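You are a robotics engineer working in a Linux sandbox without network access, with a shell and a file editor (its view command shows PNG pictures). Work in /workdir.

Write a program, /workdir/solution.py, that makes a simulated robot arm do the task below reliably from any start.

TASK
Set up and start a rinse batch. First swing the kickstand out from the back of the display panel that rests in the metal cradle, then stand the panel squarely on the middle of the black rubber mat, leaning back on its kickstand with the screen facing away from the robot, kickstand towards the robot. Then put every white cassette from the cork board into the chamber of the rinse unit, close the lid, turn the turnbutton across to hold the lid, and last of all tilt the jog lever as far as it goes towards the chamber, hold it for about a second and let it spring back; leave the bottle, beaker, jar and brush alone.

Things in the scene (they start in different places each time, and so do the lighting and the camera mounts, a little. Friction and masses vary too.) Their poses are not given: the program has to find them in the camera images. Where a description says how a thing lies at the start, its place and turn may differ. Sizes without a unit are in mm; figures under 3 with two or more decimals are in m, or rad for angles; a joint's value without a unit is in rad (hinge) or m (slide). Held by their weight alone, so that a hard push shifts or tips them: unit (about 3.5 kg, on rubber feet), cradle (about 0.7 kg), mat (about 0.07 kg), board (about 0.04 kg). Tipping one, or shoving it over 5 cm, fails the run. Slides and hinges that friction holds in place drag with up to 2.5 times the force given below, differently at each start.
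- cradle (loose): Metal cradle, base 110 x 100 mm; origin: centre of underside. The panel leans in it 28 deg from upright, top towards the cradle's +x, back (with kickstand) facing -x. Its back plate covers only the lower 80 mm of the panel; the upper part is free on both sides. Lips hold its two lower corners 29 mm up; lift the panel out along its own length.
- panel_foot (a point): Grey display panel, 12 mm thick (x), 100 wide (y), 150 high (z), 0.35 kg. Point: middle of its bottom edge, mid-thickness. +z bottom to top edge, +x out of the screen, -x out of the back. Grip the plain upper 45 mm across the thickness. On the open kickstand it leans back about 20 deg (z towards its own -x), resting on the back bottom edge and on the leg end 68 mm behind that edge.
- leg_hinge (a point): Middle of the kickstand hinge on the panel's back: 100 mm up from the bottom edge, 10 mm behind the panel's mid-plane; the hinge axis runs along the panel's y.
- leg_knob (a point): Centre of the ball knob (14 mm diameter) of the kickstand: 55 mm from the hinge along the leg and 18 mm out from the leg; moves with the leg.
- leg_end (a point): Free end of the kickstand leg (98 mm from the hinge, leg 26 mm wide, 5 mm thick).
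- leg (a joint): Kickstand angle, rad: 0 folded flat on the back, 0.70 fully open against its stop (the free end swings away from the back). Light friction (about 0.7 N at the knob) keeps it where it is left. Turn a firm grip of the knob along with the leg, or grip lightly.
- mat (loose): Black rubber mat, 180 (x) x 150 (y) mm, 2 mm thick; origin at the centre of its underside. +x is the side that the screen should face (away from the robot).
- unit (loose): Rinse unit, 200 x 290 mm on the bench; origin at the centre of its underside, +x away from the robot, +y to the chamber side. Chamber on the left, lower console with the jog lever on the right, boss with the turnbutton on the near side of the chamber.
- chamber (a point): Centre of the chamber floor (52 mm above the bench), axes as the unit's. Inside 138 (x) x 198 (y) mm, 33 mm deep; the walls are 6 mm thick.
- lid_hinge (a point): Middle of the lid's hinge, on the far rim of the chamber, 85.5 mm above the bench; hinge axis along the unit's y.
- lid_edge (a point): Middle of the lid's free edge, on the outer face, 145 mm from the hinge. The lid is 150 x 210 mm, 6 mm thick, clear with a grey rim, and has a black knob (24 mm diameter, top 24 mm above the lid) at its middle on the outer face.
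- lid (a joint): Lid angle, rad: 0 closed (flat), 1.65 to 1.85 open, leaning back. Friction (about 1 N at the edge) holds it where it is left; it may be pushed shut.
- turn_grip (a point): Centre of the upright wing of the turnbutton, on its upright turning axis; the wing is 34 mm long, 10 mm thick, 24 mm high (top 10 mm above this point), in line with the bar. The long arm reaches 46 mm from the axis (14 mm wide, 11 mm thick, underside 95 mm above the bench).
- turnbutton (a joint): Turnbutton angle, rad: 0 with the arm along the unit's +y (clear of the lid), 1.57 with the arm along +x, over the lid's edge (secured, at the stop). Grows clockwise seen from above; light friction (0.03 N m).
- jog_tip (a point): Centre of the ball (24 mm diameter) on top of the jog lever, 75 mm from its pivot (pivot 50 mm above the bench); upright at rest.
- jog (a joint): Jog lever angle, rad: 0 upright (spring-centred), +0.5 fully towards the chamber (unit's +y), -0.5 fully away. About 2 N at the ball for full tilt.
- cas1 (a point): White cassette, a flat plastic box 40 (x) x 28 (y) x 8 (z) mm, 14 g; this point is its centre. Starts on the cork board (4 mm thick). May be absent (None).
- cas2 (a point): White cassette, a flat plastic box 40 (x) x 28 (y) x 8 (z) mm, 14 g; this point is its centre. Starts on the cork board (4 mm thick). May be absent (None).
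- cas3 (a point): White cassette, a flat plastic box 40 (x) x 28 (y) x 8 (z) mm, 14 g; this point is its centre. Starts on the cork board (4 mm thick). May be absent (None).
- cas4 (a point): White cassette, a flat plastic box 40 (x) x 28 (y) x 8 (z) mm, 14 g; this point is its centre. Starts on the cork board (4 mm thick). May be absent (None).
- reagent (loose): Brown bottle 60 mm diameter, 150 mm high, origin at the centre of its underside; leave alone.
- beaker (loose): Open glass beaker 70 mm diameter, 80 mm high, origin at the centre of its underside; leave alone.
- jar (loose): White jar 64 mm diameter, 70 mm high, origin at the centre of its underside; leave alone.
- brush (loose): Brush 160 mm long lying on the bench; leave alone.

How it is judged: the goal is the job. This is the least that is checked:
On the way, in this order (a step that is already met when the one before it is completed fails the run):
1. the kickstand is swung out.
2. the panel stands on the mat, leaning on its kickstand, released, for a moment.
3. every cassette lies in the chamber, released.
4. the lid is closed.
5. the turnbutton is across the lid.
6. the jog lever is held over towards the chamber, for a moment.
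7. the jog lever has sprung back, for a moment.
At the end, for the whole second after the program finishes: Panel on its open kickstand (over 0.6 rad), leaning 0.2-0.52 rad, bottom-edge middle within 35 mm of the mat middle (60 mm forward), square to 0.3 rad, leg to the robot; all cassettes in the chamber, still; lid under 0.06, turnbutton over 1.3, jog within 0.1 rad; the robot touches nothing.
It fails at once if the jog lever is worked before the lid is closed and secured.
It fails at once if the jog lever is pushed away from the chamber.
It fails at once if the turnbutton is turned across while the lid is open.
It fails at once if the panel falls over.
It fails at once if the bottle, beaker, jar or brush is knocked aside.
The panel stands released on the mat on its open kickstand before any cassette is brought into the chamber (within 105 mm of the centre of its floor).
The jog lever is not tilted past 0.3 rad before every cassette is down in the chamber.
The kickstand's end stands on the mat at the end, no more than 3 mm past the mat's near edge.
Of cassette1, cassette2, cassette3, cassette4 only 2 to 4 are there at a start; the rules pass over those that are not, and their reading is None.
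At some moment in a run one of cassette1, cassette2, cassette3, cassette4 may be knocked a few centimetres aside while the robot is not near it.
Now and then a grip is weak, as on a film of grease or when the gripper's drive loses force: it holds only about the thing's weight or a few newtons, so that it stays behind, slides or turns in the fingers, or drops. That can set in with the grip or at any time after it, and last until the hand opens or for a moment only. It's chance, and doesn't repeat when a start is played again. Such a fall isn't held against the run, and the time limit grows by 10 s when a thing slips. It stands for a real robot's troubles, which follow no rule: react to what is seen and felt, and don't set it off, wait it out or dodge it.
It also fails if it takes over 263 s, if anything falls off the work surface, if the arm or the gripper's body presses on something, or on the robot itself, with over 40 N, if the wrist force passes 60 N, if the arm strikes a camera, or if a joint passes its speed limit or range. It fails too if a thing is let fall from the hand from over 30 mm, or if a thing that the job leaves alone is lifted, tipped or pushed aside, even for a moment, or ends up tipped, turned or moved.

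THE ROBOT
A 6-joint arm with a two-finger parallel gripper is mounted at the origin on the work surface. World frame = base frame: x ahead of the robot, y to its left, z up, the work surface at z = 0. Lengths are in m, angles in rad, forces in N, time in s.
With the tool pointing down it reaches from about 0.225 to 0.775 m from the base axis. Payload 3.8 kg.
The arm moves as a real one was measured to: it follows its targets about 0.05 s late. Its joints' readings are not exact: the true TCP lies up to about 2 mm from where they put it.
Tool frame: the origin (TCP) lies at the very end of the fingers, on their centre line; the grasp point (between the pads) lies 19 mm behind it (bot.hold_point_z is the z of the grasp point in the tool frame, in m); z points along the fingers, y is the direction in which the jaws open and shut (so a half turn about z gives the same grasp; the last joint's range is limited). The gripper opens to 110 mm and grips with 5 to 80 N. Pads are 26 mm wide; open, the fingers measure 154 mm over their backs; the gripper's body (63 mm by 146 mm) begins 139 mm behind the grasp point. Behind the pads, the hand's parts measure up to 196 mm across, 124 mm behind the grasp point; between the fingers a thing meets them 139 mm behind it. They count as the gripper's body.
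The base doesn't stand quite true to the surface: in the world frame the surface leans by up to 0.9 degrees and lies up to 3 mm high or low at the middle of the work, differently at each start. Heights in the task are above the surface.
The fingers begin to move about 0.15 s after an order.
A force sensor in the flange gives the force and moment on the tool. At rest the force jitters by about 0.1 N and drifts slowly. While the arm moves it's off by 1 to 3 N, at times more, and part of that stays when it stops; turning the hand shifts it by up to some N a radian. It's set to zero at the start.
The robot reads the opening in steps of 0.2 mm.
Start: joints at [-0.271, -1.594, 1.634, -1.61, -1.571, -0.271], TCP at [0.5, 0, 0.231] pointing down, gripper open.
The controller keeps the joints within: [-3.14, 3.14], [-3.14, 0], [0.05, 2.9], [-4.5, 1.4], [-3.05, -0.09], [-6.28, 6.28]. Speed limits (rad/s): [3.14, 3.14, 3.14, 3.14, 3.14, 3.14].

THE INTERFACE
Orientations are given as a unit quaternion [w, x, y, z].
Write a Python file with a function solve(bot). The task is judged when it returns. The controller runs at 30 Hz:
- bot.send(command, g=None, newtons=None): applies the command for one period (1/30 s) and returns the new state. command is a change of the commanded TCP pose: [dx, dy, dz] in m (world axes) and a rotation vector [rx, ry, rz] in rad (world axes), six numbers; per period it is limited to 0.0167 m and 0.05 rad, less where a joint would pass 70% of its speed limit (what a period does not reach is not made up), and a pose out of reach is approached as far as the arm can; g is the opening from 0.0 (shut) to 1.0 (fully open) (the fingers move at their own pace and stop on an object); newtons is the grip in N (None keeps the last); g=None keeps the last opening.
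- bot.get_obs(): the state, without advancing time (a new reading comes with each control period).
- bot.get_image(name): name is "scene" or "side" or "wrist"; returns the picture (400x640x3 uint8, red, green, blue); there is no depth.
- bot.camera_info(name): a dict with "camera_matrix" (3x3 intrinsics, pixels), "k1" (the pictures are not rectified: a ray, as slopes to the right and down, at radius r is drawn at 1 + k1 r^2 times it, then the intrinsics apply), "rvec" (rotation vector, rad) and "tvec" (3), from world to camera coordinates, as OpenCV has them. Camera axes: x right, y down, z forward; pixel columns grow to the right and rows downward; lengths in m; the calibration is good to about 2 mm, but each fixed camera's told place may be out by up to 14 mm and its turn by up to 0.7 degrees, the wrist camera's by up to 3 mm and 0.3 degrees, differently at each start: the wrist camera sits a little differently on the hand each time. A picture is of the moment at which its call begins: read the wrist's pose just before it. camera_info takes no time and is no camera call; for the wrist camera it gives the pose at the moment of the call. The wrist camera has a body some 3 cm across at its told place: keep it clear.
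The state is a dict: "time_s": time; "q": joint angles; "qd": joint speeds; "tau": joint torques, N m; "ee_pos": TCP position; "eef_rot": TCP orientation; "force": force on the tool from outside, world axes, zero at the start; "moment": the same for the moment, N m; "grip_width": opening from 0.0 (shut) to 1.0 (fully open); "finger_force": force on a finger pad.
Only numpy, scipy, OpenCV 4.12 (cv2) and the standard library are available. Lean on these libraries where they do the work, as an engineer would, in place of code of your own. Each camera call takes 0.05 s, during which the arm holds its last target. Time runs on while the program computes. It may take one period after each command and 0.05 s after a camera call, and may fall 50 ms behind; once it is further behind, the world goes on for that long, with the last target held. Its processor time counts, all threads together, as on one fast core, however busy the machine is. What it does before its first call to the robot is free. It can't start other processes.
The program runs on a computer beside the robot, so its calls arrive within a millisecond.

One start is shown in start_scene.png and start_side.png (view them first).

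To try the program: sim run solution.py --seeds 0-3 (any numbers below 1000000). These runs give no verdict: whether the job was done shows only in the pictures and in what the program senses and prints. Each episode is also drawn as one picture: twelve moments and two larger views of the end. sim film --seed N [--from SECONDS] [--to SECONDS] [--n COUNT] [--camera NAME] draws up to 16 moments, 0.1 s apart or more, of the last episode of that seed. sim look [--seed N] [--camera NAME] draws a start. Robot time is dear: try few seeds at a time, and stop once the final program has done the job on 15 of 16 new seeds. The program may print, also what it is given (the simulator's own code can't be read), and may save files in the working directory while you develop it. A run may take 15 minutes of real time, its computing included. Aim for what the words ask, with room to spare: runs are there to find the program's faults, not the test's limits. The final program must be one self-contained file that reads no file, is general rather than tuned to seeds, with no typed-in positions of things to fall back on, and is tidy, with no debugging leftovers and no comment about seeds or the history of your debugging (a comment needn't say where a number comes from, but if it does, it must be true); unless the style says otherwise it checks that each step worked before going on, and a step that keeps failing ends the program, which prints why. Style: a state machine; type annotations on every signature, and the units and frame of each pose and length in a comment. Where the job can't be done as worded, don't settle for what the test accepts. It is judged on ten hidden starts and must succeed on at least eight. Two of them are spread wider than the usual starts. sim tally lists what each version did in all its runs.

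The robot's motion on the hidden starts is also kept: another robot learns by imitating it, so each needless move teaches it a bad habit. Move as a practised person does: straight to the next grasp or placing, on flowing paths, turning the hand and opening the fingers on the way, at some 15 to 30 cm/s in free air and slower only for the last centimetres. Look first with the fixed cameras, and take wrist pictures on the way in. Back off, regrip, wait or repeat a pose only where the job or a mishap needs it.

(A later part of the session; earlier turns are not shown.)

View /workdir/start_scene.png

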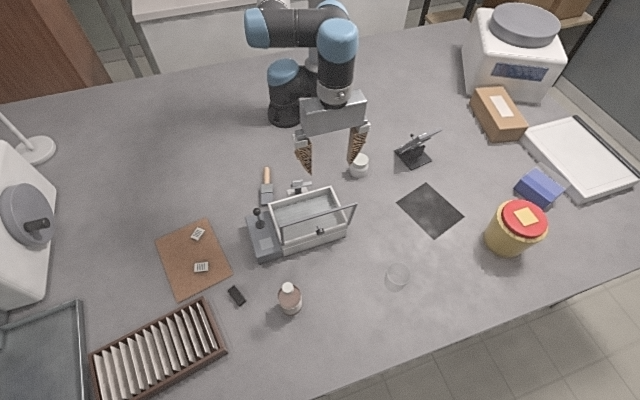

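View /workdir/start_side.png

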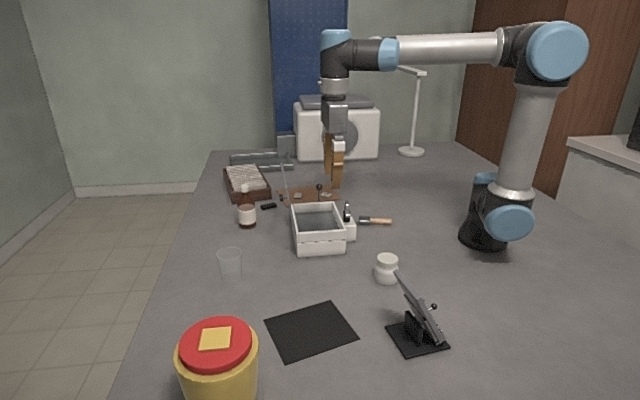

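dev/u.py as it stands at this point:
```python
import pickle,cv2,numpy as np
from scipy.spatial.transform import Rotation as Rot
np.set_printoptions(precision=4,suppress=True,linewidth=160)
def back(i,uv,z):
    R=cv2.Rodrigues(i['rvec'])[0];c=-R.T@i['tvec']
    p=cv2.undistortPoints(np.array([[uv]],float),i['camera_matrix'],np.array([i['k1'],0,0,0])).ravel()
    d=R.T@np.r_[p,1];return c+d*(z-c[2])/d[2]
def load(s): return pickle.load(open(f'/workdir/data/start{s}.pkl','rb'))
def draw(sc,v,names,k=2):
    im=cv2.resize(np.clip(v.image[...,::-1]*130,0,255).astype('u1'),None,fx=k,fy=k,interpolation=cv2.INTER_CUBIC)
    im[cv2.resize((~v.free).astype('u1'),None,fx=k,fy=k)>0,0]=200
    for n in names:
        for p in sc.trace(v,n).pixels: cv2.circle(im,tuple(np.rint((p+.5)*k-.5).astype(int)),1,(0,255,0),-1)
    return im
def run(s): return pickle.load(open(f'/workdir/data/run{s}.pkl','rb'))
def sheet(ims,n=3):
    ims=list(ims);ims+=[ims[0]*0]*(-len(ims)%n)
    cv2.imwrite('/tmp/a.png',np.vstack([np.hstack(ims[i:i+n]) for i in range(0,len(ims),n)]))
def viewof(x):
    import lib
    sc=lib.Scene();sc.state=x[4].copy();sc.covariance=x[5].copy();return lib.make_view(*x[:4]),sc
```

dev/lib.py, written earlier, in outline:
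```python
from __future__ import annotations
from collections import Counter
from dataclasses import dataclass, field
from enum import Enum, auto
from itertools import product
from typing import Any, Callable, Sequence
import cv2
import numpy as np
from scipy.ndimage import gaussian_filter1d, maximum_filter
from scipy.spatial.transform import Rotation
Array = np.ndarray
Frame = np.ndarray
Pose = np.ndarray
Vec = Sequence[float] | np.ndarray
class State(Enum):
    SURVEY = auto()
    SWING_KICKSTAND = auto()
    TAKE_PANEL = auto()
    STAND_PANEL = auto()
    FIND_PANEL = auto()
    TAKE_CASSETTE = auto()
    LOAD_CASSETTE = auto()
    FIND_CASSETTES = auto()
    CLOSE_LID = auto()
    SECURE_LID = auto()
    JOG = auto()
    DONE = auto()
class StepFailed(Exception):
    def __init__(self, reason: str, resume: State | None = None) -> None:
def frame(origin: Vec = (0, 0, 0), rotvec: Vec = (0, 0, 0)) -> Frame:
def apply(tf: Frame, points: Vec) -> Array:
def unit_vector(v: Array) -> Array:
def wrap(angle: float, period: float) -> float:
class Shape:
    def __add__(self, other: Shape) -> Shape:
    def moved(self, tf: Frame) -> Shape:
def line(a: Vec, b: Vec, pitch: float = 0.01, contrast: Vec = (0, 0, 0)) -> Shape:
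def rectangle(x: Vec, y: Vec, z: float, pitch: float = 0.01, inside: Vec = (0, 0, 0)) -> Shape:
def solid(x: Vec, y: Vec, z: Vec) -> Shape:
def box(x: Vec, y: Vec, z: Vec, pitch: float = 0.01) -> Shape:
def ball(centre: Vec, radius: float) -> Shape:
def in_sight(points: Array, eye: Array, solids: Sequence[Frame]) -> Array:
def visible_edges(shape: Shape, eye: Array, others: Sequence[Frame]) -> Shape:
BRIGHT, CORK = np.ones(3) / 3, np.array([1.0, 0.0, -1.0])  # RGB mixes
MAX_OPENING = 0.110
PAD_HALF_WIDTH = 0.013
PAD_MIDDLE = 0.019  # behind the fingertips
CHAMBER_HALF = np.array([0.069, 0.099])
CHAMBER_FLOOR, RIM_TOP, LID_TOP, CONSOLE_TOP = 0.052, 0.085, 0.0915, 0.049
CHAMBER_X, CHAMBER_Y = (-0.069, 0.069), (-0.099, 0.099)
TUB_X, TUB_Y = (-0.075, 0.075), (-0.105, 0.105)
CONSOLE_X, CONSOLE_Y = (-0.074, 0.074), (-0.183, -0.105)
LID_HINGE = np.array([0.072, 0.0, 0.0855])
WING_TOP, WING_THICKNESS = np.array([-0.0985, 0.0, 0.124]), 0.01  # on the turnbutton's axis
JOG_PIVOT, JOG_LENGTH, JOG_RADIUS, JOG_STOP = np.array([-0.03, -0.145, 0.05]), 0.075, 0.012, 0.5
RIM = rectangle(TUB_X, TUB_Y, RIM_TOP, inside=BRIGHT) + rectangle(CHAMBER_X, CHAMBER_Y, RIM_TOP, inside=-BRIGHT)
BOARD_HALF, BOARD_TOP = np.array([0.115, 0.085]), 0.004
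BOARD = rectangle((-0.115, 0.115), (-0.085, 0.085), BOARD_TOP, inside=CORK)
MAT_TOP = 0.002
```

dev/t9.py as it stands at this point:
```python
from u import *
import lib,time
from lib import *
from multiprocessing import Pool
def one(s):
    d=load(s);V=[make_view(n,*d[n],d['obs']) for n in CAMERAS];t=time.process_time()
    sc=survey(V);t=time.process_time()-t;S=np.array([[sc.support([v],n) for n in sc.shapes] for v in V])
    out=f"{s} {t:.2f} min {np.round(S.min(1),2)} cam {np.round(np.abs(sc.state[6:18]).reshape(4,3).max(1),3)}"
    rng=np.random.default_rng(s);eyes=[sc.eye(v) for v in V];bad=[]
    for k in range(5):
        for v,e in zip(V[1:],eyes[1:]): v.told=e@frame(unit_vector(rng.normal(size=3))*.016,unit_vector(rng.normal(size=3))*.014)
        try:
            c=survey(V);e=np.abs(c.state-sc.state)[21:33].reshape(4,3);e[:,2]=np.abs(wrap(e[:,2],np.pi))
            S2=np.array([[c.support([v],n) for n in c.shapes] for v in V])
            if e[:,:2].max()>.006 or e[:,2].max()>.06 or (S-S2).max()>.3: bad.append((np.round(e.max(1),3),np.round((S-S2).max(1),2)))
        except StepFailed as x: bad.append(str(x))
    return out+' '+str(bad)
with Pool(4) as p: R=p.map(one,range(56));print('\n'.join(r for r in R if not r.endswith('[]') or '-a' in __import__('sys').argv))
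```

```bash
cd /workdir/dev; sed -i 's/e\[:,:2\].max()>.006 or e\[:,2\].max()>.06 or (S-S2).max()>.3/e[:,:2].max()>.004 or e[:,2].max()>.04 or (S-S2).max()>.2/' t9.py; OMP_NUM_THREADS=1 python3 t9.py -a | cut -c1-230; cat > t10.py <<'E'
from u import *
from lib import *
# board size check: mean outward residual of each side, wrist views
R=[]
for s in range(56):
    d=load(s);V=[make_view(n,*d[n],d['obs']) for n in CAMERAS];sc=survey(V);r=[]
    for n in ('board','mat'):
      for v in V[:2]:
        t=sc.trace(v,n);m,w=match_edges(v,t,2);r.append(np.average(m*t.in_camera[:,2]/v.matrix[0,0],weights=w+1e-9)*1e3 if len(m) else 0)
    R.append([*r,*sc.state[:6]*1e3,*sc.state[18:21]*1e3])
print(np.mean(R,0),np.std(R,0),sep='\n')
E
python3 t10.py
```

```text
0 0.92 min [0.6  0.63 0.67] cam [0.007 0.009 0.008 0.009] []
1 0.75 min [0.53 0.58 0.61] cam [0.007 0.007 0.006 0.005] []
2 0.81 min [0.6  0.69 0.64] cam [0.007 0.01  0.01  0.009] []
3 0.86 min [0.4  0.68 0.69] cam [0.009 0.007 0.013 0.009] []
4 1.36 min [0.54 0.59 0.59] cam [0.008 0.007 0.006 0.006] []
5 1.24 min [0.51 0.7  0.63] cam [0.008 0.015 0.007 0.007] []
6 0.95 min [0.58 0.58 0.64] cam [0.008 0.01  0.012 0.008] []
7 0.86 min [0.56 0.63 0.59] cam [0.005 0.008 0.011 0.005] []
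8 0.89 min [0.48 0.69 0.59] cam [0.007 0.007 0.008 0.005] []
9 0.77 min [0.64 0.63 0.62] cam [0.007 0.007 0.011 0.013] []
10 0.99 min [0.58 0.61 0.6 ] cam [0.009 0.006 0.01  0.012] []
11 0.87 min [0.55 0.68 0.56] cam [0.006 0.007 0.007 0.009] []
12 0.82 min [0.6  0.63 0.7 ] cam [0.006 0.006 0.011 0.01 ] []
13 0.75 min [0.62 0.66 0.69] cam [0.005 0.002 0.009 0.013] []
14 0.74 min [0.63 0.54 0.64] cam [0.004 0.013 0.007 0.01 ] []
15 0.92 min [0.54 0.62 0.59] cam [0.006 0.008 0.008 0.002] []
16 0.93 min [0.6  0.61 0.62] cam [0.011 0.005 0.008 0.009] []
17 0.98 min [0.52 0.65 0.64] cam [0.013 0.011 0.009 0.005] []
18 1.08 min [0.56 0.61 0.69] cam [0.008 0.005 0.008 0.007] []
19 0.74 min [0.56 0.67 0.66] cam [0.004 0.009 0.007 0.01 ] []
20 0.89 min [0.49 0.57 0.61] cam [0.003 0.006 0.006 0.01 ] []
21 0.81 min [0.6  0.7  0.72] cam [0.009 0.007 0.007 0.006] []
22 0.74 min [0.55 0.63 0.57] cam [0.01  0.007 0.005 0.008] []
23 0.80 min [0.56 0.63 0.68] cam [0.006 0.005 0.006 0.011] []
24 0.74 min [0.49 0.62 0.63] cam [0.01  0.006 0.006 0.003] []
25 0.76 min [0.65 0.69 0.69] cam [0.007 0.005 0.009 0.005] []
26 0.77 min [0.53 0.65 0.61] cam [0.014 0.007 0.003 0.006] []
27 0.75 min [0.62 0.68 0.71] cam [0.012 0.005 0.01  0.003] []
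28 0.74 min [0.62 0.67 0.67] cam [0.012 0.009 0.009 0.004] []
29 0.74 min [0.57 0.64 0.71] cam [0.009 0.005 0.009 0.007] []
30 0.80 min [0.48 0.62 0.6 ] cam [0.013 0.005 0.006 0.008] []
31 1.05 min [0.42 0.65 0.61] cam [0.006 0.009 0.01  0.005] []
32 0.74 min [0.49 0.73 0.67] cam [0.008 0.011 0.005 0.005] []
33 0.73 min [0.59 0.62 0.62] cam [0.002 0.004 0.007 0.004] []
34 0.77 min [0.52 0.58 0.57] cam [0.007 0.009 0.01  0.009] []
35 0.75 min [0.53 0.57 0.63] cam [0.007 0.004 0.013 0.007] []
36 0.84 min [0.58 0.66 0.67] cam [0.01  0.005 0.008 0.011] []
37 0.75 min [0.54 0.71 0.66] cam [0.015 0.009 0.009 0.005] []
38 0.76 min [0.59 0.6  0.62] cam [0.003 0.009 0.008 0.002] []
39 0.73 min [0.49 0.62 0.69] cam [0.01  0.004 0.006 0.004] []
40 0.75 min [0.52 0.69 0.55] cam [0.009 0.006 0.013 0.005] []
41 0.89 min [0.52 0.67 0.66] cam [0.009 0.007 0.01  0.008] []
42 0.73 min [0.62 0.69 0.7 ] cam [0.01  0.007 0.008 0.005] []
43 0.77 min [0.5  0.6  0.61] cam [0.005 0.011 0.006 0.005] []
44 0.95 min [0.6  0.53 0.63] cam [0.008 0.009 0.008 0.007] []
45 0.80 min [0.55 0.67 0.54] cam [0.009 0.008 0.011 0.011] []
46 0.80 min [0.58 0.67 0.63] cam [0.011 0.009 0.007 0.005] []
47 0.75 min [0.59 0.66 0.61] cam [0.002 0.012 0.013 0.006] []
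48 0.73 min [0.51 0.67 0.68] cam [0.01  0.01  0.007 0.007] []
49 0.79 min [0.5  0.64 0.66] cam [0.011 0.005 0.008 0.008] []
50 0.78 min [0.55 0.68 0.57] cam [0.015 0.009 0.008 0.01 ] []
51 0.82 min [0.48 0.68 0.72] cam [0.005 0.009 0.007 0.007] []
52 0.74 min [0.41 0.64 0.68] cam [0.008 0.005 0.012 0.005] []
53 0.77 min [0.45 0.66 0.58] cam [0.014 0.009 0.009 0.008] []
54 0.77 min [0.46 0.61 0.61] cam [0.006 0.006 0.009 0.007] []
55 0.87 min [0.46 0.62 0.66] cam [0.006 0.009 0.009 0.006] []
[-0.0343  0.0794  0.214   0.2985 -0.3377 -0.5542  0.1006 -0.0719  0.5962 -1.6457 -0.3966  0.1511 -2.5195]
[0.1004 0.1402 0.1678 0.2171 1.0726 1.3778 1.1581 1.5625 1.4816 1.7036 1.7069 7.7737 7.4445]
```

```bash
cd /workdir/dev; cat p1.py p1b.py p2.py p3.py p4.py > lib.py;echo "def DBG(*a): pass" >> lib.py
cat > t3.py <<'E'
from u import *
import lib,time
from lib import *
class Bot:
    def __init__(s,d): s.d=d
    def get_obs(s): return s.d['obs']
    def camera_info(s,n): return s.d[n][0]
    def get_image(s,n): return s.d[n][1]
X=[]
for s in range(56):
    L=[];lib.DBG=lambda *a:L.append(a)
    j=Job(Bot(load(s)));j.survey();X.append(j.scene.state[21:33]);sc=[x for x in L if x[0]=='total'][0][2]
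    j.arm.pose=j.knob_pose(.7)
    try: g=j.choose_grip();r=np.round(L[-1][1:],2)
    except StepFailed as e: r=e
    print(s,j.total,sc,r)
X=np.array(X);print(X.min(0),X.max(0),sep='\n');print(np.hypot(X[:,9],X[:,10]).max(),np.hypot(X[:,6],X[:,7]).min(),(X[:,10]-X[:,1]).min(),(X[:,7]-X[:,1]).min(),np.hypot(X[:,9]-X[:,6],X[:,10]-X[:,7]).min())
E
OMP_NUM_THREADS=1 python3 t3.py
```

```bash
cd /workdir/dev; cat p4.py
```

```text
0 4 [0.96, 0.96, 0.95, 0.95] [0.01 0.26 0.49]
1 2 [0.98, 0.96, 0.86] [0.01 0.   0.21]
2 3 [0.97, 0.96, 0.95] [0.01 0.   0.21]
3 2 [0.97, 0.96] [0.1  0.95 0.95]
4 2 [0.96, 0.94, 0.85] [0.01 0.   0.22]
5 4 [0.94, 0.94, 0.93, 0.93] [0.01 0.   0.22]
6 3 [0.96, 0.96, 0.94, 0.84] [0.01 0.   0.23]
7 4 [0.98, 0.97, 0.97, 0.97, 0.77] [0.01 0.   0.3 ]
8 4 [0.94, 0.92, 0.92, 0.92, 0.77] [0.01 0.   0.21]
9 2 [0.95, 0.95] [0.01 0.   0.23]
10 4 [0.95, 0.95, 0.94, 0.93, 0.81] [0.1  0.95 0.96]
11 2 [0.94, 0.92, 0.85] [0.01 0.   0.22]
12 3 [0.96, 0.96, 0.95] [0.1  0.85 0.87]
13 2 [0.97, 0.96] [0.01 0.52 0.7 ]
14 4 [0.97, 0.96, 0.95, 0.95, 0.77] [0.01 0.52 0.72]
15 2 [0.97, 0.96, 0.78] [0.01 0.   0.22]
16 3 [0.97, 0.96, 0.93] [0.01 0.75 0.92]
17 3 [0.95, 0.94, 0.92] [0.01 0.   0.23]
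18 4 [0.95, 0.95, 0.94, 0.93, 0.82, 0.74] [0.01 0.   0.22]
19 3 [0.97, 0.97, 0.94] [0.01 0.   0.23]
20 2 [0.96, 0.95, 0.88] [0.01 0.   0.23]
21 2 [0.97, 0.96, 0.75] [0.01 0.   0.22]
22 4 [0.97, 0.97, 0.97, 0.96, 0.79] [0.01 0.   0.23]
23 3 [0.97, 0.97, 0.96, 0.77] [0.01 0.   0.23]
24 4 [0.96, 0.95, 0.95, 0.94] [0.01 0.   0.23]
25 4 [0.97, 0.96, 0.96, 0.95, 0.8] [0.01 0.   0.2 ]
26 3 [0.94, 0.94, 0.94, 0.85] [0.01 0.   0.23]
27 3 [0.98, 0.97, 0.96, 0.79] [0.01 0.26 0.46]
28 4 [0.98, 0.97, 0.97, 0.96, 0.79] [0.01 0.52 0.69]
29 2 [0.97, 0.96, 0.8] [0.01 0.   0.22]
30 2 [0.97, 0.96] [0.01 0.   0.23]
31 3 [0.95, 0.95, 0.92, 0.86] [0.01 0.   0.21]
32 4 [0.95, 0.95, 0.94, 0.93] [0.1  0.95 0.98]
33 3 [0.97, 0.97, 0.97, 0.85] [0.01 0.   0.21]
34 3 [0.97, 0.95, 0.94, 0.74] [0.01 0.   0.23]
35 2 [0.95, 0.93, 0.85] [0.01 0.   0.23]
36 3 [0.97, 0.97, 0.96, 0.82] [0.01 0.   0.23]
37 2 [0.95, 0.91] [0.01 0.   0.21]
38 4 [0.98, 0.96, 0.96, 0.95] [0.01 0.   0.23]
39 2 [0.97, 0.93, 0.76] [0.01 0.   0.21]
40 2 [0.97, 0.95] [0.01 0.52 0.74]
41 4 [0.97, 0.97, 0.96, 0.96] [0.01 0.52 0.73]
42 4 [0.97, 0.97, 0.96, 0.96] [0.01 0.   0.23]
43 3 [0.96, 0.95, 0.95, 0.77, 0.74] [0.01 0.   0.23]
44 2 [0.97, 0.96] [0.1  1.35 2.15]
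45 2 [0.96, 0.92, 0.82] [0.01 0.   0.23]
46 3 [0.93, 0.93, 0.92, 0.82] [0.01 0.   0.21]
47 4 [0.97, 0.96, 0.96, 0.95] [0.01 0.26 0.48]
48 3 [0.97, 0.96, 0.96, 0.76] [0.01 0.   0.21]
49 3 [0.97, 0.97, 0.97, 0.76] [0.01 0.   0.21]
50 3 [0.94, 0.94, 0.91] [0.01 0.   0.22]
51 2 [0.95, 0.94] [0.01 0.   0.23]
52 3 [0.95, 0.92, 0.92] [0.01 0.   0.22]
53 2 [0.95, 0.95, 0.82, 0.74] [0.01 0.   0.23]
54 2 [0.95, 0.93, 0.8] [0.01 0.   0.23]
55 2 [0.97, 0.94, 0.81] [0.01 0.   0.21]
[ 0.5154 -0.1458 -0.1213  0.358  -0.454  -0.547   0.3226  0.1097 -0.0542  0.3392  0.1299 -0.4456]
[ 0.6249  0.0866  0.1106  0.5778 -0.2291  0.5301  0.6857  0.4957  0.341   0.6893  0.4758  0.7041]
0.7099132554690146 0.4295927014294633 0.208832766200217 0.18549015237393227 0.14236574593111706
```

```text

# ---------------------------------------------------------------- the job

UP = np.array([0.0, 0.0, 1.0])
KNOB_TILT = 0.42  # rad that the hand leans back from the panel to take the knob
PANEL_LIFT = 0.05  # m along the panel, which frees it from the lips
CARRY_HEIGHT = 0.115  # m of the panel's foot above the bench, over the cradle's back plate
FOOT_ON_MAT = 0.02  # m ahead of the mat's middle, so that panel and kickstand straddle it
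STANDING = standing(STANDING_LEAN)
TRAVEL_HEIGHT = 0.165  # m of the TCP above the bench, over the jog lever and the turnbutton
SLOTS = np.array(list(product((0.04, -0.04), (0.01, -0.038))))[:, ::-1]  # x, y for cassettes; m, unit frame
MAX_TRIES = 4


@dataclass
class Grip:
    """A way of holding the panel."""
    tool: Frame  # in the panel's frame
    width: float  # m between the pads
    opening: float  # m, for coming and going
    cost: float  # how awkward it is


def panel_grips() -> list[Grip]:
    """Grips on the panel's upper part, plainest first.

    Across the thickness the hand has to lean away from the base with the panel. Slanting it
    sideways gains some reach; for a far cradle only a grip across the width is in reach.
    """
    grips = []
    for slant, side in product((0, -0.26, 0.26, -0.52, 0.52, -0.75, 0.75), (-1, 1)):
        depth = PAD_MIDDLE * np.cos(slant) + PAD_HALF_WIDTH * abs(np.sin(slant))
        hand = frame_of(np.array([0, 0, -PAD_MIDDLE, side * np.pi / 2, 0, 0]))
        grips.append(Grip(frame((0, 0, 0.109 + depth), (slant, 0, 0)) @ hand, PANEL_THICKNESS, 0.044, abs(slant)))
    for pitch in (0.15, 0.25, 0.35, 0.45, 0.55, 0.65):
        hand = frame_of(np.array([0, 0, -PAD_MIDDLE, 0, 0, 0]))
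        grips.append(Grip(frame((0, 0, 0.12), (0, -pitch, 0)) @ hand, PANEL_WIDTH, MAX_OPENING, 0.7 + pitch))
    return grips


class Job:
    """A method for each state; it returns the next state or raises StepFailed."""

    def __init__(self, bot: Any) -> None:
        self.arm = Arm(bot)
        self.scene = Scene()
        self.exit: list[Way] = []  # the way clear of the thing last handled; the next move starts with it
        self.rest: Frame = SEAT  # the panel's frame in its thing frame: in the cradle, or standing
        self.leg_angle = 0.0  # rad
        self.grip = panel_grips()[0]
        self.held_width = 0.0  # m, the jaws' reading on the thing they hold
        self.total = 0  # cassettes at the start
        self.decoys: list[Cassette] = []  # what looked like a cassette, off the board, at the start
        self.waiting: list[Cassette] = []
        self.loaded: list[Array] = []  # x, y of the cassettes in the chamber; m, unit frame
        self.turn_angle = 0.15  # rad, the turnbutton's; closing jaws take up what this is out by

    # ---- getting about

    def go(self, ways: Sequence[Way], end_speed: float = 0.0) -> None:
        ways, self.exit = [*self.exit, *ways], []
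        self.arm.glide(ways, end_speed)

    def in_unit(self, point: Vec) -> Array:
        """A point (m) taken from the world into the unit's frame."""
        return apply(np.linalg.inv(self.scene.place("unit")), point)

    def obstacles(self) -> list[Frame]:
        """The unit's solids, in the world."""
        return (UNIT + UNIT_FITTINGS).moved(self.scene.place("unit")).solids

    def past_unit(self, goal: Pose) -> list[Way]:
        """Waypoints, if any are needed on the way to `goal`, in front of the lid and over the lever."""
        start = self.exit[-1].pose if self.exit else self.arm.pose
        a, b = self.in_unit(start[:3]), self.in_unit(goal[:3])
        gates = [(0.17, -0.005), (JOG_PIVOT[1], 0.012)]  # y of each side, and the greatest x there; m
        ways = []
        for y, greatest_x in gates if a[1] > b[1] else gates[::-1]:
            if (a[1] - y) * (b[1] - y) < 0:
                share = (y - a[1]) / (b[1] - a[1])
                x, _, z = a + share * (b - a)
                if x > greatest_x or z < TRAVEL_HEIGHT:
                    point = apply(self.scene.place("unit"), (min(x, greatest_x), y, max(z, TRAVEL_HEIGHT)))
                    ways.append(Way(np.concatenate([point, start[3:] + share * (goal[3:] - start[3:])])))
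        return ways

    def survey(self) -> State:
        views = [self.arm.look(camera) for camera in CAMERAS]
        scene = self.scene = survey(views)
        self.sight_leg(views, "cradle", np.arange(0, 0.13, 0.02))
        scene.shapes["cradle"] = CRADLE_SOLIDS
        scene.put("panel", panel_shape(self.leg_angle).moved(SEAT), scene.state[SLOT["cradle"]])
        self.decoys, to_board = [], np.linalg.inv(scene.place("board"))
        seen = self.cassettes_about(views[1], FROM_AFAR)
        self.decoys = [c for c in seen if c.score < 0.82
                       or (np.abs(apply(to_board, (*c.place[:2], 0))[:2]) > BOARD_HALF).any()]
        self.total = len(seen) - len(self.decoys)
        DBG("total", self.total, [round(c.score, 2) for c in seen], scene.state[21:33])
        if not self.total:
            raise StepFailed("no cassette was seen on the board")
        return State.SWING_KICKSTAND

    # ---- kickstand and panel

    def panel(self) -> Frame:
        """The resting panel's frame in the world."""
        return self.scene.place("panel") @ self.rest

    def sight_panel(self, views: Sequence[View]) -> None:
        self.scene.shapes["panel"] = panel_shape(self.leg_angle).moved(self.rest)
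        self.scene.loosen("panel", 0.003)
        self.scene.fit(views, ["panel"], shift=5)

    def sight_leg(self, views: Sequence[View], name: str, angles: Array) -> None:
        """Measure the kickstand's angle (one of `angles`, rad) on the thing that bears the panel."""
        self.leg_angle = joint_angle(self.scene, views, name, lambda a: LEG.moved(SEAT @ leg_frame(a)), angles)
        DBG("leg", self.leg_angle)

    def knob_pose(self, leg_angle: float) -> Pose:
        """The fingertips round the kickstand's knob, clear of the leg, at a leg angle (rad)."""
        knob = apply(SEAT @ leg_frame(leg_angle), KNOB)
        return backed_off(pose_in(self.scene.place("panel"), knob - (0.002, 0, 0), pitch=-KNOB_TILT), -0.006)

    def swing_kickstand(self) -> State:
        arm = self.arm
        knob = self.knob_pose(self.leg_angle)
        arm.opening = 0.036
        above = [] if np.linalg.norm(arm.pose[:3] - knob[:3]) < 0.1 else [Way(backed_off(knob, 0.13))]
        self.go([*self.past_unit(backed_off(knob, 0.13)), *above, Way(backed_off(knob, 0.055))], NEAR)
        self.sight_panel([arm.look("wrist")])
        knob = self.knob_pose(self.leg_angle)
        arm.glide([Way(backed_off(knob, 0.025), 0.12), Way(knob, NEAR)])
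        self.held_width = arm.close(8.0)  # lightly, so that the ball can turn between the pads
        arc = [Way(self.knob_pose(angle), 0.06) for angle in np.linspace(self.leg_angle, LEG_OPEN + 0.03, 7)[1:]]
        followed = 0.007 < self.held_width < 0.018 and not arm.glide(arc, until=self.slipping)
        DBG("swung", followed, arm.width(), arm.force())
        arm.release(0.04)
        if not followed:
            arm.glide([Way(backed_off(arm.pose, 0.06))])
            self.sight_leg([arm.look(camera) for camera in CAMERAS], "panel", np.arange(0, LEG_OPEN + 0.01, 0.035))
            raise StepFailed(f"the knob was not held; the kickstand is {self.leg_angle:.2f} rad open")
        self.leg_angle = LEG_OPEN
        self.exit = [Way(backed_off(arm.pose, 0.04), 0.2, 0.025)]
        return State.TAKE_PANEL

    def on_panel(self, grip: Grip, rise: float) -> Pose:
        """The hand in its grip on the resting panel, moved `rise` (m) along the panel."""
        return pose_of(self.panel() @ frame((0, 0, rise)) @ grip.tool)

    def stand(self) -> Frame:
        """The panel's frame in the world as it is set down: foot first, the kickstand just after."""
        return self.scene.place("mat") @ frame((FOOT_ON_MAT, 0, 0)) @ standing(STANDING_LEAN - 0.015)

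    def panel_approach(self, grip: Grip) -> list[Way]:
        """To just over the panel's top edge, going above that edge if the hand is not there yet."""
        over = self.on_panel(grip, 0.055)
        if path_length(over - self.arm.pose) < 0.07:
            return [Way(over, 0.15, opening=grip.opening)]
        above = apply(self.panel(), (0, 0, PANEL_HEIGHT)) + self.scene.place("panel")[:3, :3] @ (-0.045, 0, 0.066)
        return [Way(np.concatenate([above, 0.35 * self.arm.pose[3:] + 0.65 * over[3:]]), opening=grip.opening),
                Way(over)]

    def panel_route(self, grip: Grip) -> list[Way]:
        """From just out of the cradle's lips to just over the mat."""
        lean = 0.2 if self.rest is SEAT else -STANDING_LEAN
        risen = self.scene.place("panel") @ frame((-0.015, 0, CARRY_HEIGHT), (0, lean, 0))
        frames = [risen, *(frame(UP * height) @ self.stand() for height in (CARRY_HEIGHT - MAT_TOP, 0.05))]
        return [Way(pose_of(panel @ grip.tool), 0.22, 0.045) for panel in frames]

    def choose_grip(self) -> Grip:
        """The plainest grip whose whole path is in reach and clear of the unit."""
        obstacles, best_cost, best = self.obstacles(), np.inf, None
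        for grip in panel_grips():
            if grip.cost > best_cost:
                break
            poses = np.array([*(way.pose for way in self.panel_approach(grip) + self.panel_route(grip)),
                              pose_of(self.stand() @ grip.tool)])
            poses = np.vstack([poses, (poses[1:] + poses[:-1]) / 2, self.on_panel(grip, 0.0)])
            elbow = arm_joints(poses)[:, 2]
            strain = max(0.0, STRAIGHTEST_ELBOW - elbow.min(), elbow.max() - TIGHTEST_ELBOW)
            cost = grip.cost + 0.1 * abs(poses[-1, 3] - self.arm.pose[3]) + 0.05 * abs(poses[-1, 3]) + 10 * strain
            if strain < 0.2 and cost < best_cost:
                cost += 100 * max(0.0, 0.025 - clearance(poses, hand_points(grip.opening), obstacles))
                if cost < best_cost:
                    best_cost, best = cost, grip
        if best is None:
            raise StepFailed("the panel is out of reach")
        DBG("grip", best.width, best.cost, best_cost)
        return best

    def slipping(self) -> bool:
        """The fingers give a little at their tips, so the reading falls as a thing slides out."""
        return self.arm.grip_is_weak() or abs(self.arm.width() - self.held_width) > 0.0007

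    def dropped(self) -> bool:
        return self.arm.width() < 0.4 * self.held_width

    def take_panel(self) -> State:
        arm = self.arm
        grip = self.grip = self.choose_grip()
        self.go(self.panel_approach(grip), 0.05)
        self.sight_panel([arm.look("wrist")])
        DBG("panel", self.scene.state[SLOT["panel"]])
        arm.glide([Way(self.on_panel(grip, rise), 0.1) for rise in (0.04, 0.0)])
        self.held_width = arm.close(60.0)
        DBG("panel width", self.held_width, arm.force())
        if abs(self.held_width - grip.width) < 0.005:
            if not arm.glide([Way(self.on_panel(grip, PANEL_LIFT), 0.1)], NEAR, until=self.slipping):
                return State.STAND_PANEL
            if not self.dropped() and arm.feel([Way(self.on_panel(grip, 0.0), 0.03)], self.panel()[:3, 2], 4.0):
                arm.yield_to_contact()
        arm.release(grip.opening)
        raise StepFailed("the panel was not held firmly")

    def regauge_grip(self) -> None:
        """Measure how far the panel has slid out and turned about the jaws' axis."""
        views = [self.arm.look("scene"), self.arm.look("side")]
        hand = np.linalg.solve(self.scene.place("mat"), views[0].tool)
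        self.scene.shapes.pop("panel", None)
        pads, shape = frame((0, 0, -PAD_MIDDLE)), panel_shape(LEG_OPEN)
        tools = [frame((0, 0, slide)) @ self.grip.tool @ pads @ frame(rotvec=(0, turn, 0)) @ np.linalg.inv(pads)
                 for slide in np.arange(0, 0.037, 0.004) for turn in np.linspace(-0.42, 0.42, 15)]
        self.grip.tool = max(tools, key=lambda tool: self.scene.support(
            views, "mat", shape.moved(hand @ np.linalg.inv(tool))))
        DBG("regauged", self.grip.tool)

    def stand_panel(self) -> State:
        arm, scene = self.arm, self.scene
        slipped = False

        def lost() -> bool:
            nonlocal slipped
            slipped = slipped or self.slipping()
            return self.dropped()

        fell = arm.glide(self.panel_route(self.grip), 0.12, until=lost)
        if not fell:
            ways, slow_from = [], 0.006
            if slipped:
                self.regauge_grip()
                ways, slow_from = [Way(shifted(pose_of(self.stand() @ self.grip.tool), UP * 0.03), NEAR)], 0.015
            down = pose_of(self.stand() @ self.grip.tool)
            ways += [Way(shifted(down, UP * slow_from), NEAR, 0.002), Way(shifted(down, UP * -0.012), CREEP)]
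            touched = arm.feel(ways, UP, 2.5)
            if touched:
                arm.yield_to_contact()
            DBG("set down", touched, slipped, arm.pose[2] - down[2], arm.force())
        if fell or self.dropped():
            raise StepFailed("the panel slipped out of the hand", State.FIND_PANEL)
        arm.release(self.grip.opening)
        arm.glide([Way(shifted(arm.pose, self.stand()[:3, 2] * 0.055), 0.15)], NEAR)
        self.rest = STANDING
        foot = apply(scene.place("mat"), (FOOT_ON_MAT, 0, 0))
        scene.put("panel", panel_shape(LEG_OPEN).moved(STANDING), (*foot[:2], scene.yaw("mat")))
        views = [arm.look("wrist"), arm.look("scene")]
        scene.fit(views, ["panel"], shift=4)
        if scene.support(views, "panel") < 0.35 or not self.panel_in_place():
            raise StepFailed("the panel does not stand where it was put", State.FIND_PANEL)
        DBG("stands", [scene.support([v], "panel") for v in views], np.linalg.solve(scene.place("mat"), scene.place("panel"))[:2, 3], scene.yaw("panel") - scene.yaw("mat"))
        self.exit = [Way(shifted(arm.pose, self.stand()[:3, 2] * 0.04), rounding=0.04)]
        return self.after_counting(views[1])

    def panel_in_place(self) -> bool:
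        x, y, _, _ = np.linalg.solve(self.scene.place("mat"), self.scene.place("panel")[:, 3])
        askew = abs(self.scene.yaw("panel") - self.scene.yaw("mat"))
        return self.rest is STANDING and np.hypot(x - FOOT_ON_MAT, y) < 0.015 and askew < 0.12

    def find_panel(self) -> State:
        """After a mishap: look for the panel standing on the bench, or back in the cradle."""
        arm = self.arm
        arm.release(self.grip.opening)
        foot = frame_of(arm.pose) @ np.linalg.inv(self.grip.tool)
        arm.glide([Way(within_reach(np.array([*arm.pose[:2], max(arm.pose[2], 0.21), *arm.pose[3:]])))])
        views = [arm.look(camera) for camera in CAMERAS]
        self.scene.shapes.pop("panel", None)
        yaw = np.arctan2(-foot[0, 1], foot[1, 1])
        below = [(STANDING, np.array([foot[0, 3] + dx, foot[1, 3] + dy, yaw]))
                 for dx, dy in product(np.arange(-0.06, 0.07, 0.03), repeat=2)]
        trials = []
        for rest, place in [(SEAT, self.scene.state[SLOT["cradle"]]), *below]:
            trial = self.scene.copy()
            trial.put("panel", panel_shape(LEG_OPEN).moved(rest), place)
            for shift in (8, 3):
                trial.loosen("panel", 0.02)
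                trial.fit(views, ["panel"], shift, reaches=(4, 3, 2))
            trials.append((trial.support(views, "panel"), trial, rest))
        support, scene, rest = max(trials, key=lambda entry: entry[0])
        DBG("find panel", sorted(round(t[0], 2) for t in trials), scene.state[SLOT["panel"]], rest is SEAT)
        if support < 0.45:
            raise StepFailed("the panel stands neither on the bench nor in the cradle")
        self.scene, self.rest = scene, rest
        return self.after_counting(views[1]) if self.panel_in_place() else State.TAKE_PANEL

    # ---- cassettes

    def cassettes_in(self, view: View, patterns: Sequence[Pattern], area: Frame, half: Vec) -> list[Cassette]:
        """Cassettes on the board or the bench, within `half` (m) of the area's origin."""
        scene, found = self.scene, []
        to_board, obstacles = np.linalg.inv(scene.place("board")), self.obstacles()
        for cassette in find_cassettes(scene, view, patterns, area, half, BOARD_TOP):
            top = apply(scene.on_bench(*cassette.place), UP * CASSETTE_HEIGHT)
            known = any(np.linalg.norm(decoy.place[:2] - cassette.place[:2]) < 0.012
                        and cassette.score < decoy.score + 0.1 for decoy in self.decoys)
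            if (np.abs(apply(to_board, top)[:2]) > BOARD_HALF + 0.005).any():
                cassette.floor = 0.0
            if not known and in_sight(top[None], scene.eye(view)[:3, 3], obstacles)[0]:
                found.append(cassette)
        return found

    def cassettes_about(self, view: View, patterns: Sequence[Pattern]) -> list[Cassette]:
        """Cassettes anywhere on the bench round the board and the unit."""
        middle = (2 * self.scene.place("board")[:2, 3] + self.scene.place("unit")[:2, 3]) / 3
        return self.cassettes_in(view, patterns, self.scene.on_bench(*middle), (0.24, 0.36))

    def after_counting(self, view: View) -> State:
        """What comes next, going by the scene camera's view of the board."""
        seen = self.cassettes_in(view, FROM_AFAR, self.scene.place("board"), BOARD_HALF + 0.06)
        strays = [c for c in self.waiting if c.floor != BOARD_TOP]
        self.waiting = [c for c in distinct(seen + strays) if c.score > 0.85 or len(self.loaded) < self.total]
        DBG("waiting", [round(c.score, 2) for c in seen])
        if self.waiting:
            return State.TAKE_CASSETTE
        return State.CLOSE_LID if len(self.loaded) >= self.total else State.FIND_CASSETTES

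    def cassette_grip(self, cassette: Cassette, others: Sequence[Cassette], yaw_now: float) -> tuple[Pose, float]:
        """The grip with room for the fingers and the least turning, and the width (m) it spans."""
        solids = self.obstacles()
        for other in others:
            block = solid((-0.02, 0.02), (-0.014, 0.014), (0, other.floor + CASSETTE_HEIGHT))
            solids += block.moved(self.scene.on_bench(*other.place)).solids
        bench, options = self.scene.on_bench(*cassette.place), []
        for quarter in range(4):
            pose = pose_in(bench, (0, 0, cassette.floor + 0.002), quarter * np.pi / 2)
            width = 2 * CASSETTE_HALF[1 - quarter % 2]
            room = clearance(backed_off(pose, 0.002)[None], hand_points(width + 0.018), solids)
            turning = abs(pose[3] - yaw_now) + abs(pose[3] - self.scene.yaw("unit"))
            options.append((turning + 0.5 * (quarter % 2) + 600 * max(0.0, 0.008 - room), pose, width))
        return min(options, key=lambda option: option[0])[1:]

    def take_cassette(self) -> State:
        arm, scene = self.arm, self.scene
        target = min(self.waiting, key=lambda c: (c.score < 0.85, np.linalg.norm(self.in_unit((*c.place[:2], 0)))))
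        pose, width = self.cassette_grip(target, [c for c in self.waiting if c is not target], scene.yaw("unit"))
        rough = target
        near_unit = clearance(pose[None], np.zeros((1, 3)), self.obstacles()) < 0.04
        above = backed_off(pose, TRAVEL_HEIGHT - target.floor if near_unit else 0.135)
        ways = [*self.past_unit(above), Way(above), Way(backed_off(pose, 0.065))]
        ways[0].opening = width + 0.018
        self.go(ways, 0.1)

        view = arm.look("wrist")
        scene.loosen("board", 0.001)
        scene.fit([view], ["board"], reaches=(3, 2))
        area = scene.on_bench(*target.place[:2])
        seen = (find_cassettes(scene, view, FROM_WRIST, area, (0.07, 0.07), target.floor)
                or find_cassettes(scene, view, FROM_CLOSE, area, (0.03, 0.03), target.floor))
        DBG("cassette", target.place, [(c.place, round(c.score, 2)) for c in seen])
        if not seen:
            if target.score < 0.85:
                self.decoys.append(target)
            raise StepFailed("the cassette is not where it was seen", State.FIND_CASSETTES)
        target = min(seen, key=lambda c: np.linalg.norm(c.place[:2] - target.place[:2]))
        scene.put("cassette", cassette_shape(target.floor), target.place)
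        scene.fit([view], ["cassette"], reaches=(3, 2, 2))
        target.place = scene.state[SLOT["cassette"]].copy()
        pose, width = self.cassette_grip(target, [c for c in seen if c is not target], arm.pose[3])

        arm.glide([Way(backed_off(pose, 0.03), 0.15, opening=width + 0.018), Way(backed_off(pose, 0.012), 0.12)], 0.07)
        touched = arm.feel([Way(backed_off(pose, 0.002), 0.07, 0.001), Way(backed_off(pose, -0.008), 0.02)], UP, 2.5)
        if touched:
            arm.yield_to_contact(UP * 0.0007)
        self.held_width = arm.close(20.0)
        DBG("held", touched, arm.pose[2] - pose[2], self.held_width, width, arm.force())
        if not 0.022 < self.held_width < 0.043 or arm.grip_is_weak():
            arm.release(width + 0.018)
            raise StepFailed("the cassette was not held firmly", State.FIND_CASSETTES)
        self.waiting = [c for c in self.waiting if c is not rough]
        return State.LOAD_CASSETTE

    def free_slot(self) -> Array:
        """Where in the chamber there is room for a cassette and the fingers; x, y in m, unit frame."""
        def room(spot: Array) -> float:
            return min([1.0, *(np.abs((spot - other) / (0.046, 0.062)).max() for other in self.loaded)])
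        spots = [*SLOTS, *np.array(list(product((-0.04, -0.015, 0.01), np.linspace(-0.05, 0.05, 5))))]
        return max(spots, key=room)

    def load_cassette(self) -> State:
        arm, scene = self.arm, self.scene
        slot = self.free_slot()
        down = pose_in(scene.place("unit"), (*slot, CHAMBER_FLOOR + 0.002))
        above = backed_off(down, TRAVEL_HEIGHT - CHAMBER_FLOOR - 0.01)
        near_unit = clearance(arm.pose[None], np.zeros((1, 3)), self.obstacles()) < 0.04
        self.exit = [Way(shifted(arm.pose, UP * ((TRAVEL_HEIGHT if near_unit else 0.14) - arm.pose[2])))]
        ways = [*self.exit, *self.past_unit(above), Way(above), Way(backed_off(down, 0.016))]
        self.exit = []
        lost = arm.glide(ways, NEAR, until=self.dropped)
        if not lost and arm.feel([Way(backed_off(down, 0.005), 0.07), Way(down, 0.03)], UP, 4.0):
            arm.yield_to_contact()
        if lost or self.dropped():
            raise StepFailed("the cassette slipped out of the hand", State.FIND_CASSETTES)
        DBG("down", arm.pose[2] - down[2], arm.force())
        arm.opening = self.held_width + 0.016
        arm.wait(PERIOD)
        scene.loosen("unit", 0.002)
        scene.fit([arm.look("wrist")], ["unit"], shift=5, reaches=(3, 2, 2))
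        DBG("unit", scene.state[SLOT["unit"]])
        view = arm.look("scene")
        arm.release(arm.opening)
        self.loaded.append(slot)
        self.exit = [Way(above)]
        return self.after_counting(view)

    def find_cassettes(self) -> State:
        """After a mishap: look from where the hand is, then from over the chamber and the console."""
        arm, scene = self.arm, self.scene
        unit = scene.place("unit")
        x, y, z = self.in_unit(arm.pose[:3])
        beside_unit = y < CONSOLE_Y[0] - 0.07
        if not self.exit and z < (0.09 if beside_unit else TRAVEL_HEIGHT - 0.02):
            self.exit = [Way(shifted(arm.pose, UP * ((0.1 if beside_unit else TRAVEL_HEIGHT) - z)))]
        here = self.exit[-1].pose if self.exit else arm.pose
        lookouts = [pose_in(unit, point) for point in ((-0.05, 0, 0.15), (-0.06, -0.22, 0.17), (-0.17, -0.08, 0.2))]
        for lookout in [here] * int(beside_unit) + lookouts:
            self.go([*self.past_unit(lookout), Way(lookout, opening=0.09)])
            arm.opening = 0.09
            arm.wait(0.3)
            wrist, afar = arm.look("wrist"), arm.look("scene")
            if lookout is lookouts[0]:
                inside = find_cassettes(scene, wrist, FROM_CLOSE, unit, CHAMBER_HALF - 0.01, CHAMBER_FLOOR)
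                DBG("inside", [round(c.score, 2) for c in inside])
                if len(inside) > len(self.loaded):
                    self.loaded = [self.in_unit((*c.place[:2], 0))[:2] for c in inside]
            console = unit @ frame((0, np.mean(CONSOLE_Y), 0))
            self.waiting = distinct([*self.cassettes_about(wrist, FROM_WRIST),
                                     *find_cassettes(scene, wrist, FROM_CLOSE, console, (0.07, 0.035), CONSOLE_TOP),
                                     *self.cassettes_about(afar, FROM_AFAR)])
            DBG("found", [(c.place, c.floor, round(c.score, 2)) for c in self.waiting], self.loaded)
            if len(self.loaded) >= self.total:
                return self.after_counting(afar)
            if self.waiting and (len(self.loaded) + len(self.waiting) >= self.total or lookout is not here):
                return State.TAKE_CASSETTE
        raise StepFailed(f"{self.total - len(self.loaded)} of the cassettes cannot be seen")

    # ---- lid, turnbutton and jog lever

    def lid_pose(self, angle: float) -> Pose:
        """The shut fingertips on the lid's outer face, near its free edge, at a lid angle (rad)."""
        tip = apply(frame(LID_HINGE, (0, angle, 0)), (-0.125, 0, LID_TOP - LID_HINGE[2]))
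        return pose_in(self.scene.place("unit"), tip, np.pi / 2)

    def close_lid(self) -> State:
        arm, unit = self.arm, self.scene.place("unit")
        behind, closed = self.lid_pose(2.17), self.lid_pose(0.0)
        in_front = within_reach(pose_in(unit, (0.03, 0, 0.26), 1.1))
        self.go([*self.past_unit(in_front), Way(in_front, rounding=0.04, opening=0.0),
                 Way(within_reach(shifted(behind, UP * 0.072)), rounding=0.03), Way(within_reach(behind), 0.2, 0.012),
                 *(Way(self.lid_pose(a), 0.12 if a > 1.5 else 0.18) for a in np.linspace(1.95, 0.2, 12))], NEAR)
        touched = arm.feel([Way(self.lid_pose(0.04), NEAR), Way(shifted(closed, UP * -0.008), CREEP)], UP, 4.5)
        arm.yield_to_contact()
        DBG("lid", touched, arm.pose[2] - closed[2], arm.force())
        self.exit = [Way(shifted(closed, UP * 0.06), rounding=0.025, opening=0.03)]
        if not touched or arm.pose[2] - closed[2] > 0.005:
            raise StepFailed("the lid did not come down on the rim")
        return State.SECURE_LID

    def wing_pose(self, angle: float) -> Pose:
        """The hand on the turnbutton's wing at a turnbutton angle (rad)."""
        return pose_in(self.scene.place("unit"), WING_TOP - UP * 0.013, np.pi / 2 - angle)

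    def secure_lid(self) -> State:
        arm = self.arm
        wing = self.wing_pose(self.turn_angle)
        self.go([Way(backed_off(wing, 0.042), rounding=0.025), Way(backed_off(wing, 0.02)), Way(wing, NEAR)])
        held = 0.005 < arm.close(12.0) < 0.03
        DBG("wing", arm.width(), arm.force())
        if held:
            arm.glide([Way(self.wing_pose(np.pi / 2 + 0.02))])
            # A wing that lags behind the hand prises the jaws apart.
            self.turn_angle = max(0.0, np.pi / 2 - max(0.0, arm.width() - WING_THICKNESS) / (2 * PAD_HALF_WIDTH))
            held = arm.width() > 0.005
        DBG("turned", arm.width(), arm.force(), arm.obs["moment"])
        arm.release(0.044)
        self.exit = [Way(backed_off(arm.pose, 0.05), rounding=0.025)]
        if not held:
            self.scene.loosen("unit", 0.005)
            self.scene.fit([arm.look(camera) for camera in CAMERAS], ["unit"], shift=6)
            raise StepFailed("the turnbutton's wing was missed")
        if self.turn_angle < 1.48:
            raise StepFailed("the turnbutton did not follow the hand")
        return State.JOG

    def jog_pose(self, angle: float) -> Pose:
        """The open hand astride the jog lever, its outer pad against the ball at a tilt (rad)."""
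        return pose_in(self.scene.place("unit"), jog_ball(angle) + (0, 0.025 - JOG_RADIUS, -0.008))

    def jog(self) -> State:
        arm = self.arm
        across = self.scene.place("unit")[:3, 1]
        beside = shifted(self.jog_pose(0.0), -0.01 * across)
        self.go([Way(backed_off(beside, 0.045), rounding=0.03, opening=0.05), Way(beside, 0.12, 0.006),
                 *(Way(self.jog_pose(angle), NEAR) for angle in (0.0, 0.2, 0.38))], 0.04)
        stopped = arm.feel([Way(self.jog_pose(JOG_STOP - 0.04), 0.04), Way(self.jog_pose(JOG_STOP + 0.15), CREEP)],
                           -across, 2.5)
        short = float((self.jog_pose(JOG_STOP) - arm.pose)[:3] @ across)
        DBG("jog", stopped, short, arm.force())
        if stopped:
            arm.wait(1.0)
        DBG("held", arm.force(), arm.obs["finger_force"])
        arm.glide([*(Way(self.jog_pose(angle), 0.1) for angle in (0.3, 0.1)), Way(beside, 0.1, 0.006),
                   Way(backed_off(beside, 0.05))])
        if not stopped or short > 0.003:
            raise StepFailed("the jog lever did not reach its stop")
        tilt = joint_angle(self.scene, [arm.look("wrist")], "unit", lambda a: ball(jog_ball(a), JOG_RADIUS),
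                           np.linspace(-JOG_STOP, JOG_STOP, 21))
        DBG("jog back", tilt)
        if abs(tilt) > 0.12:
            raise StepFailed("the jog lever did not spring back")
        return State.DONE


def solve(bot: Any) -> None:
    job = Job(bot)
    state, failures = State.SURVEY, Counter()
    while state is not State.DONE:
        try:
            DBG(state.name)
            state = getattr(job, state.name.lower())()
        except StepFailed as failure:
            attempt = state, len(job.loaded)
            failures[attempt] += 1
            print(f"{state.name}: {failure}")
            if failures[attempt] >= MAX_TRIES:
                print(f"Stopping: {state.name} failed {MAX_TRIES} times.")
                return
            state = failure.resume or state
    print("The rinse batch is started.")
```

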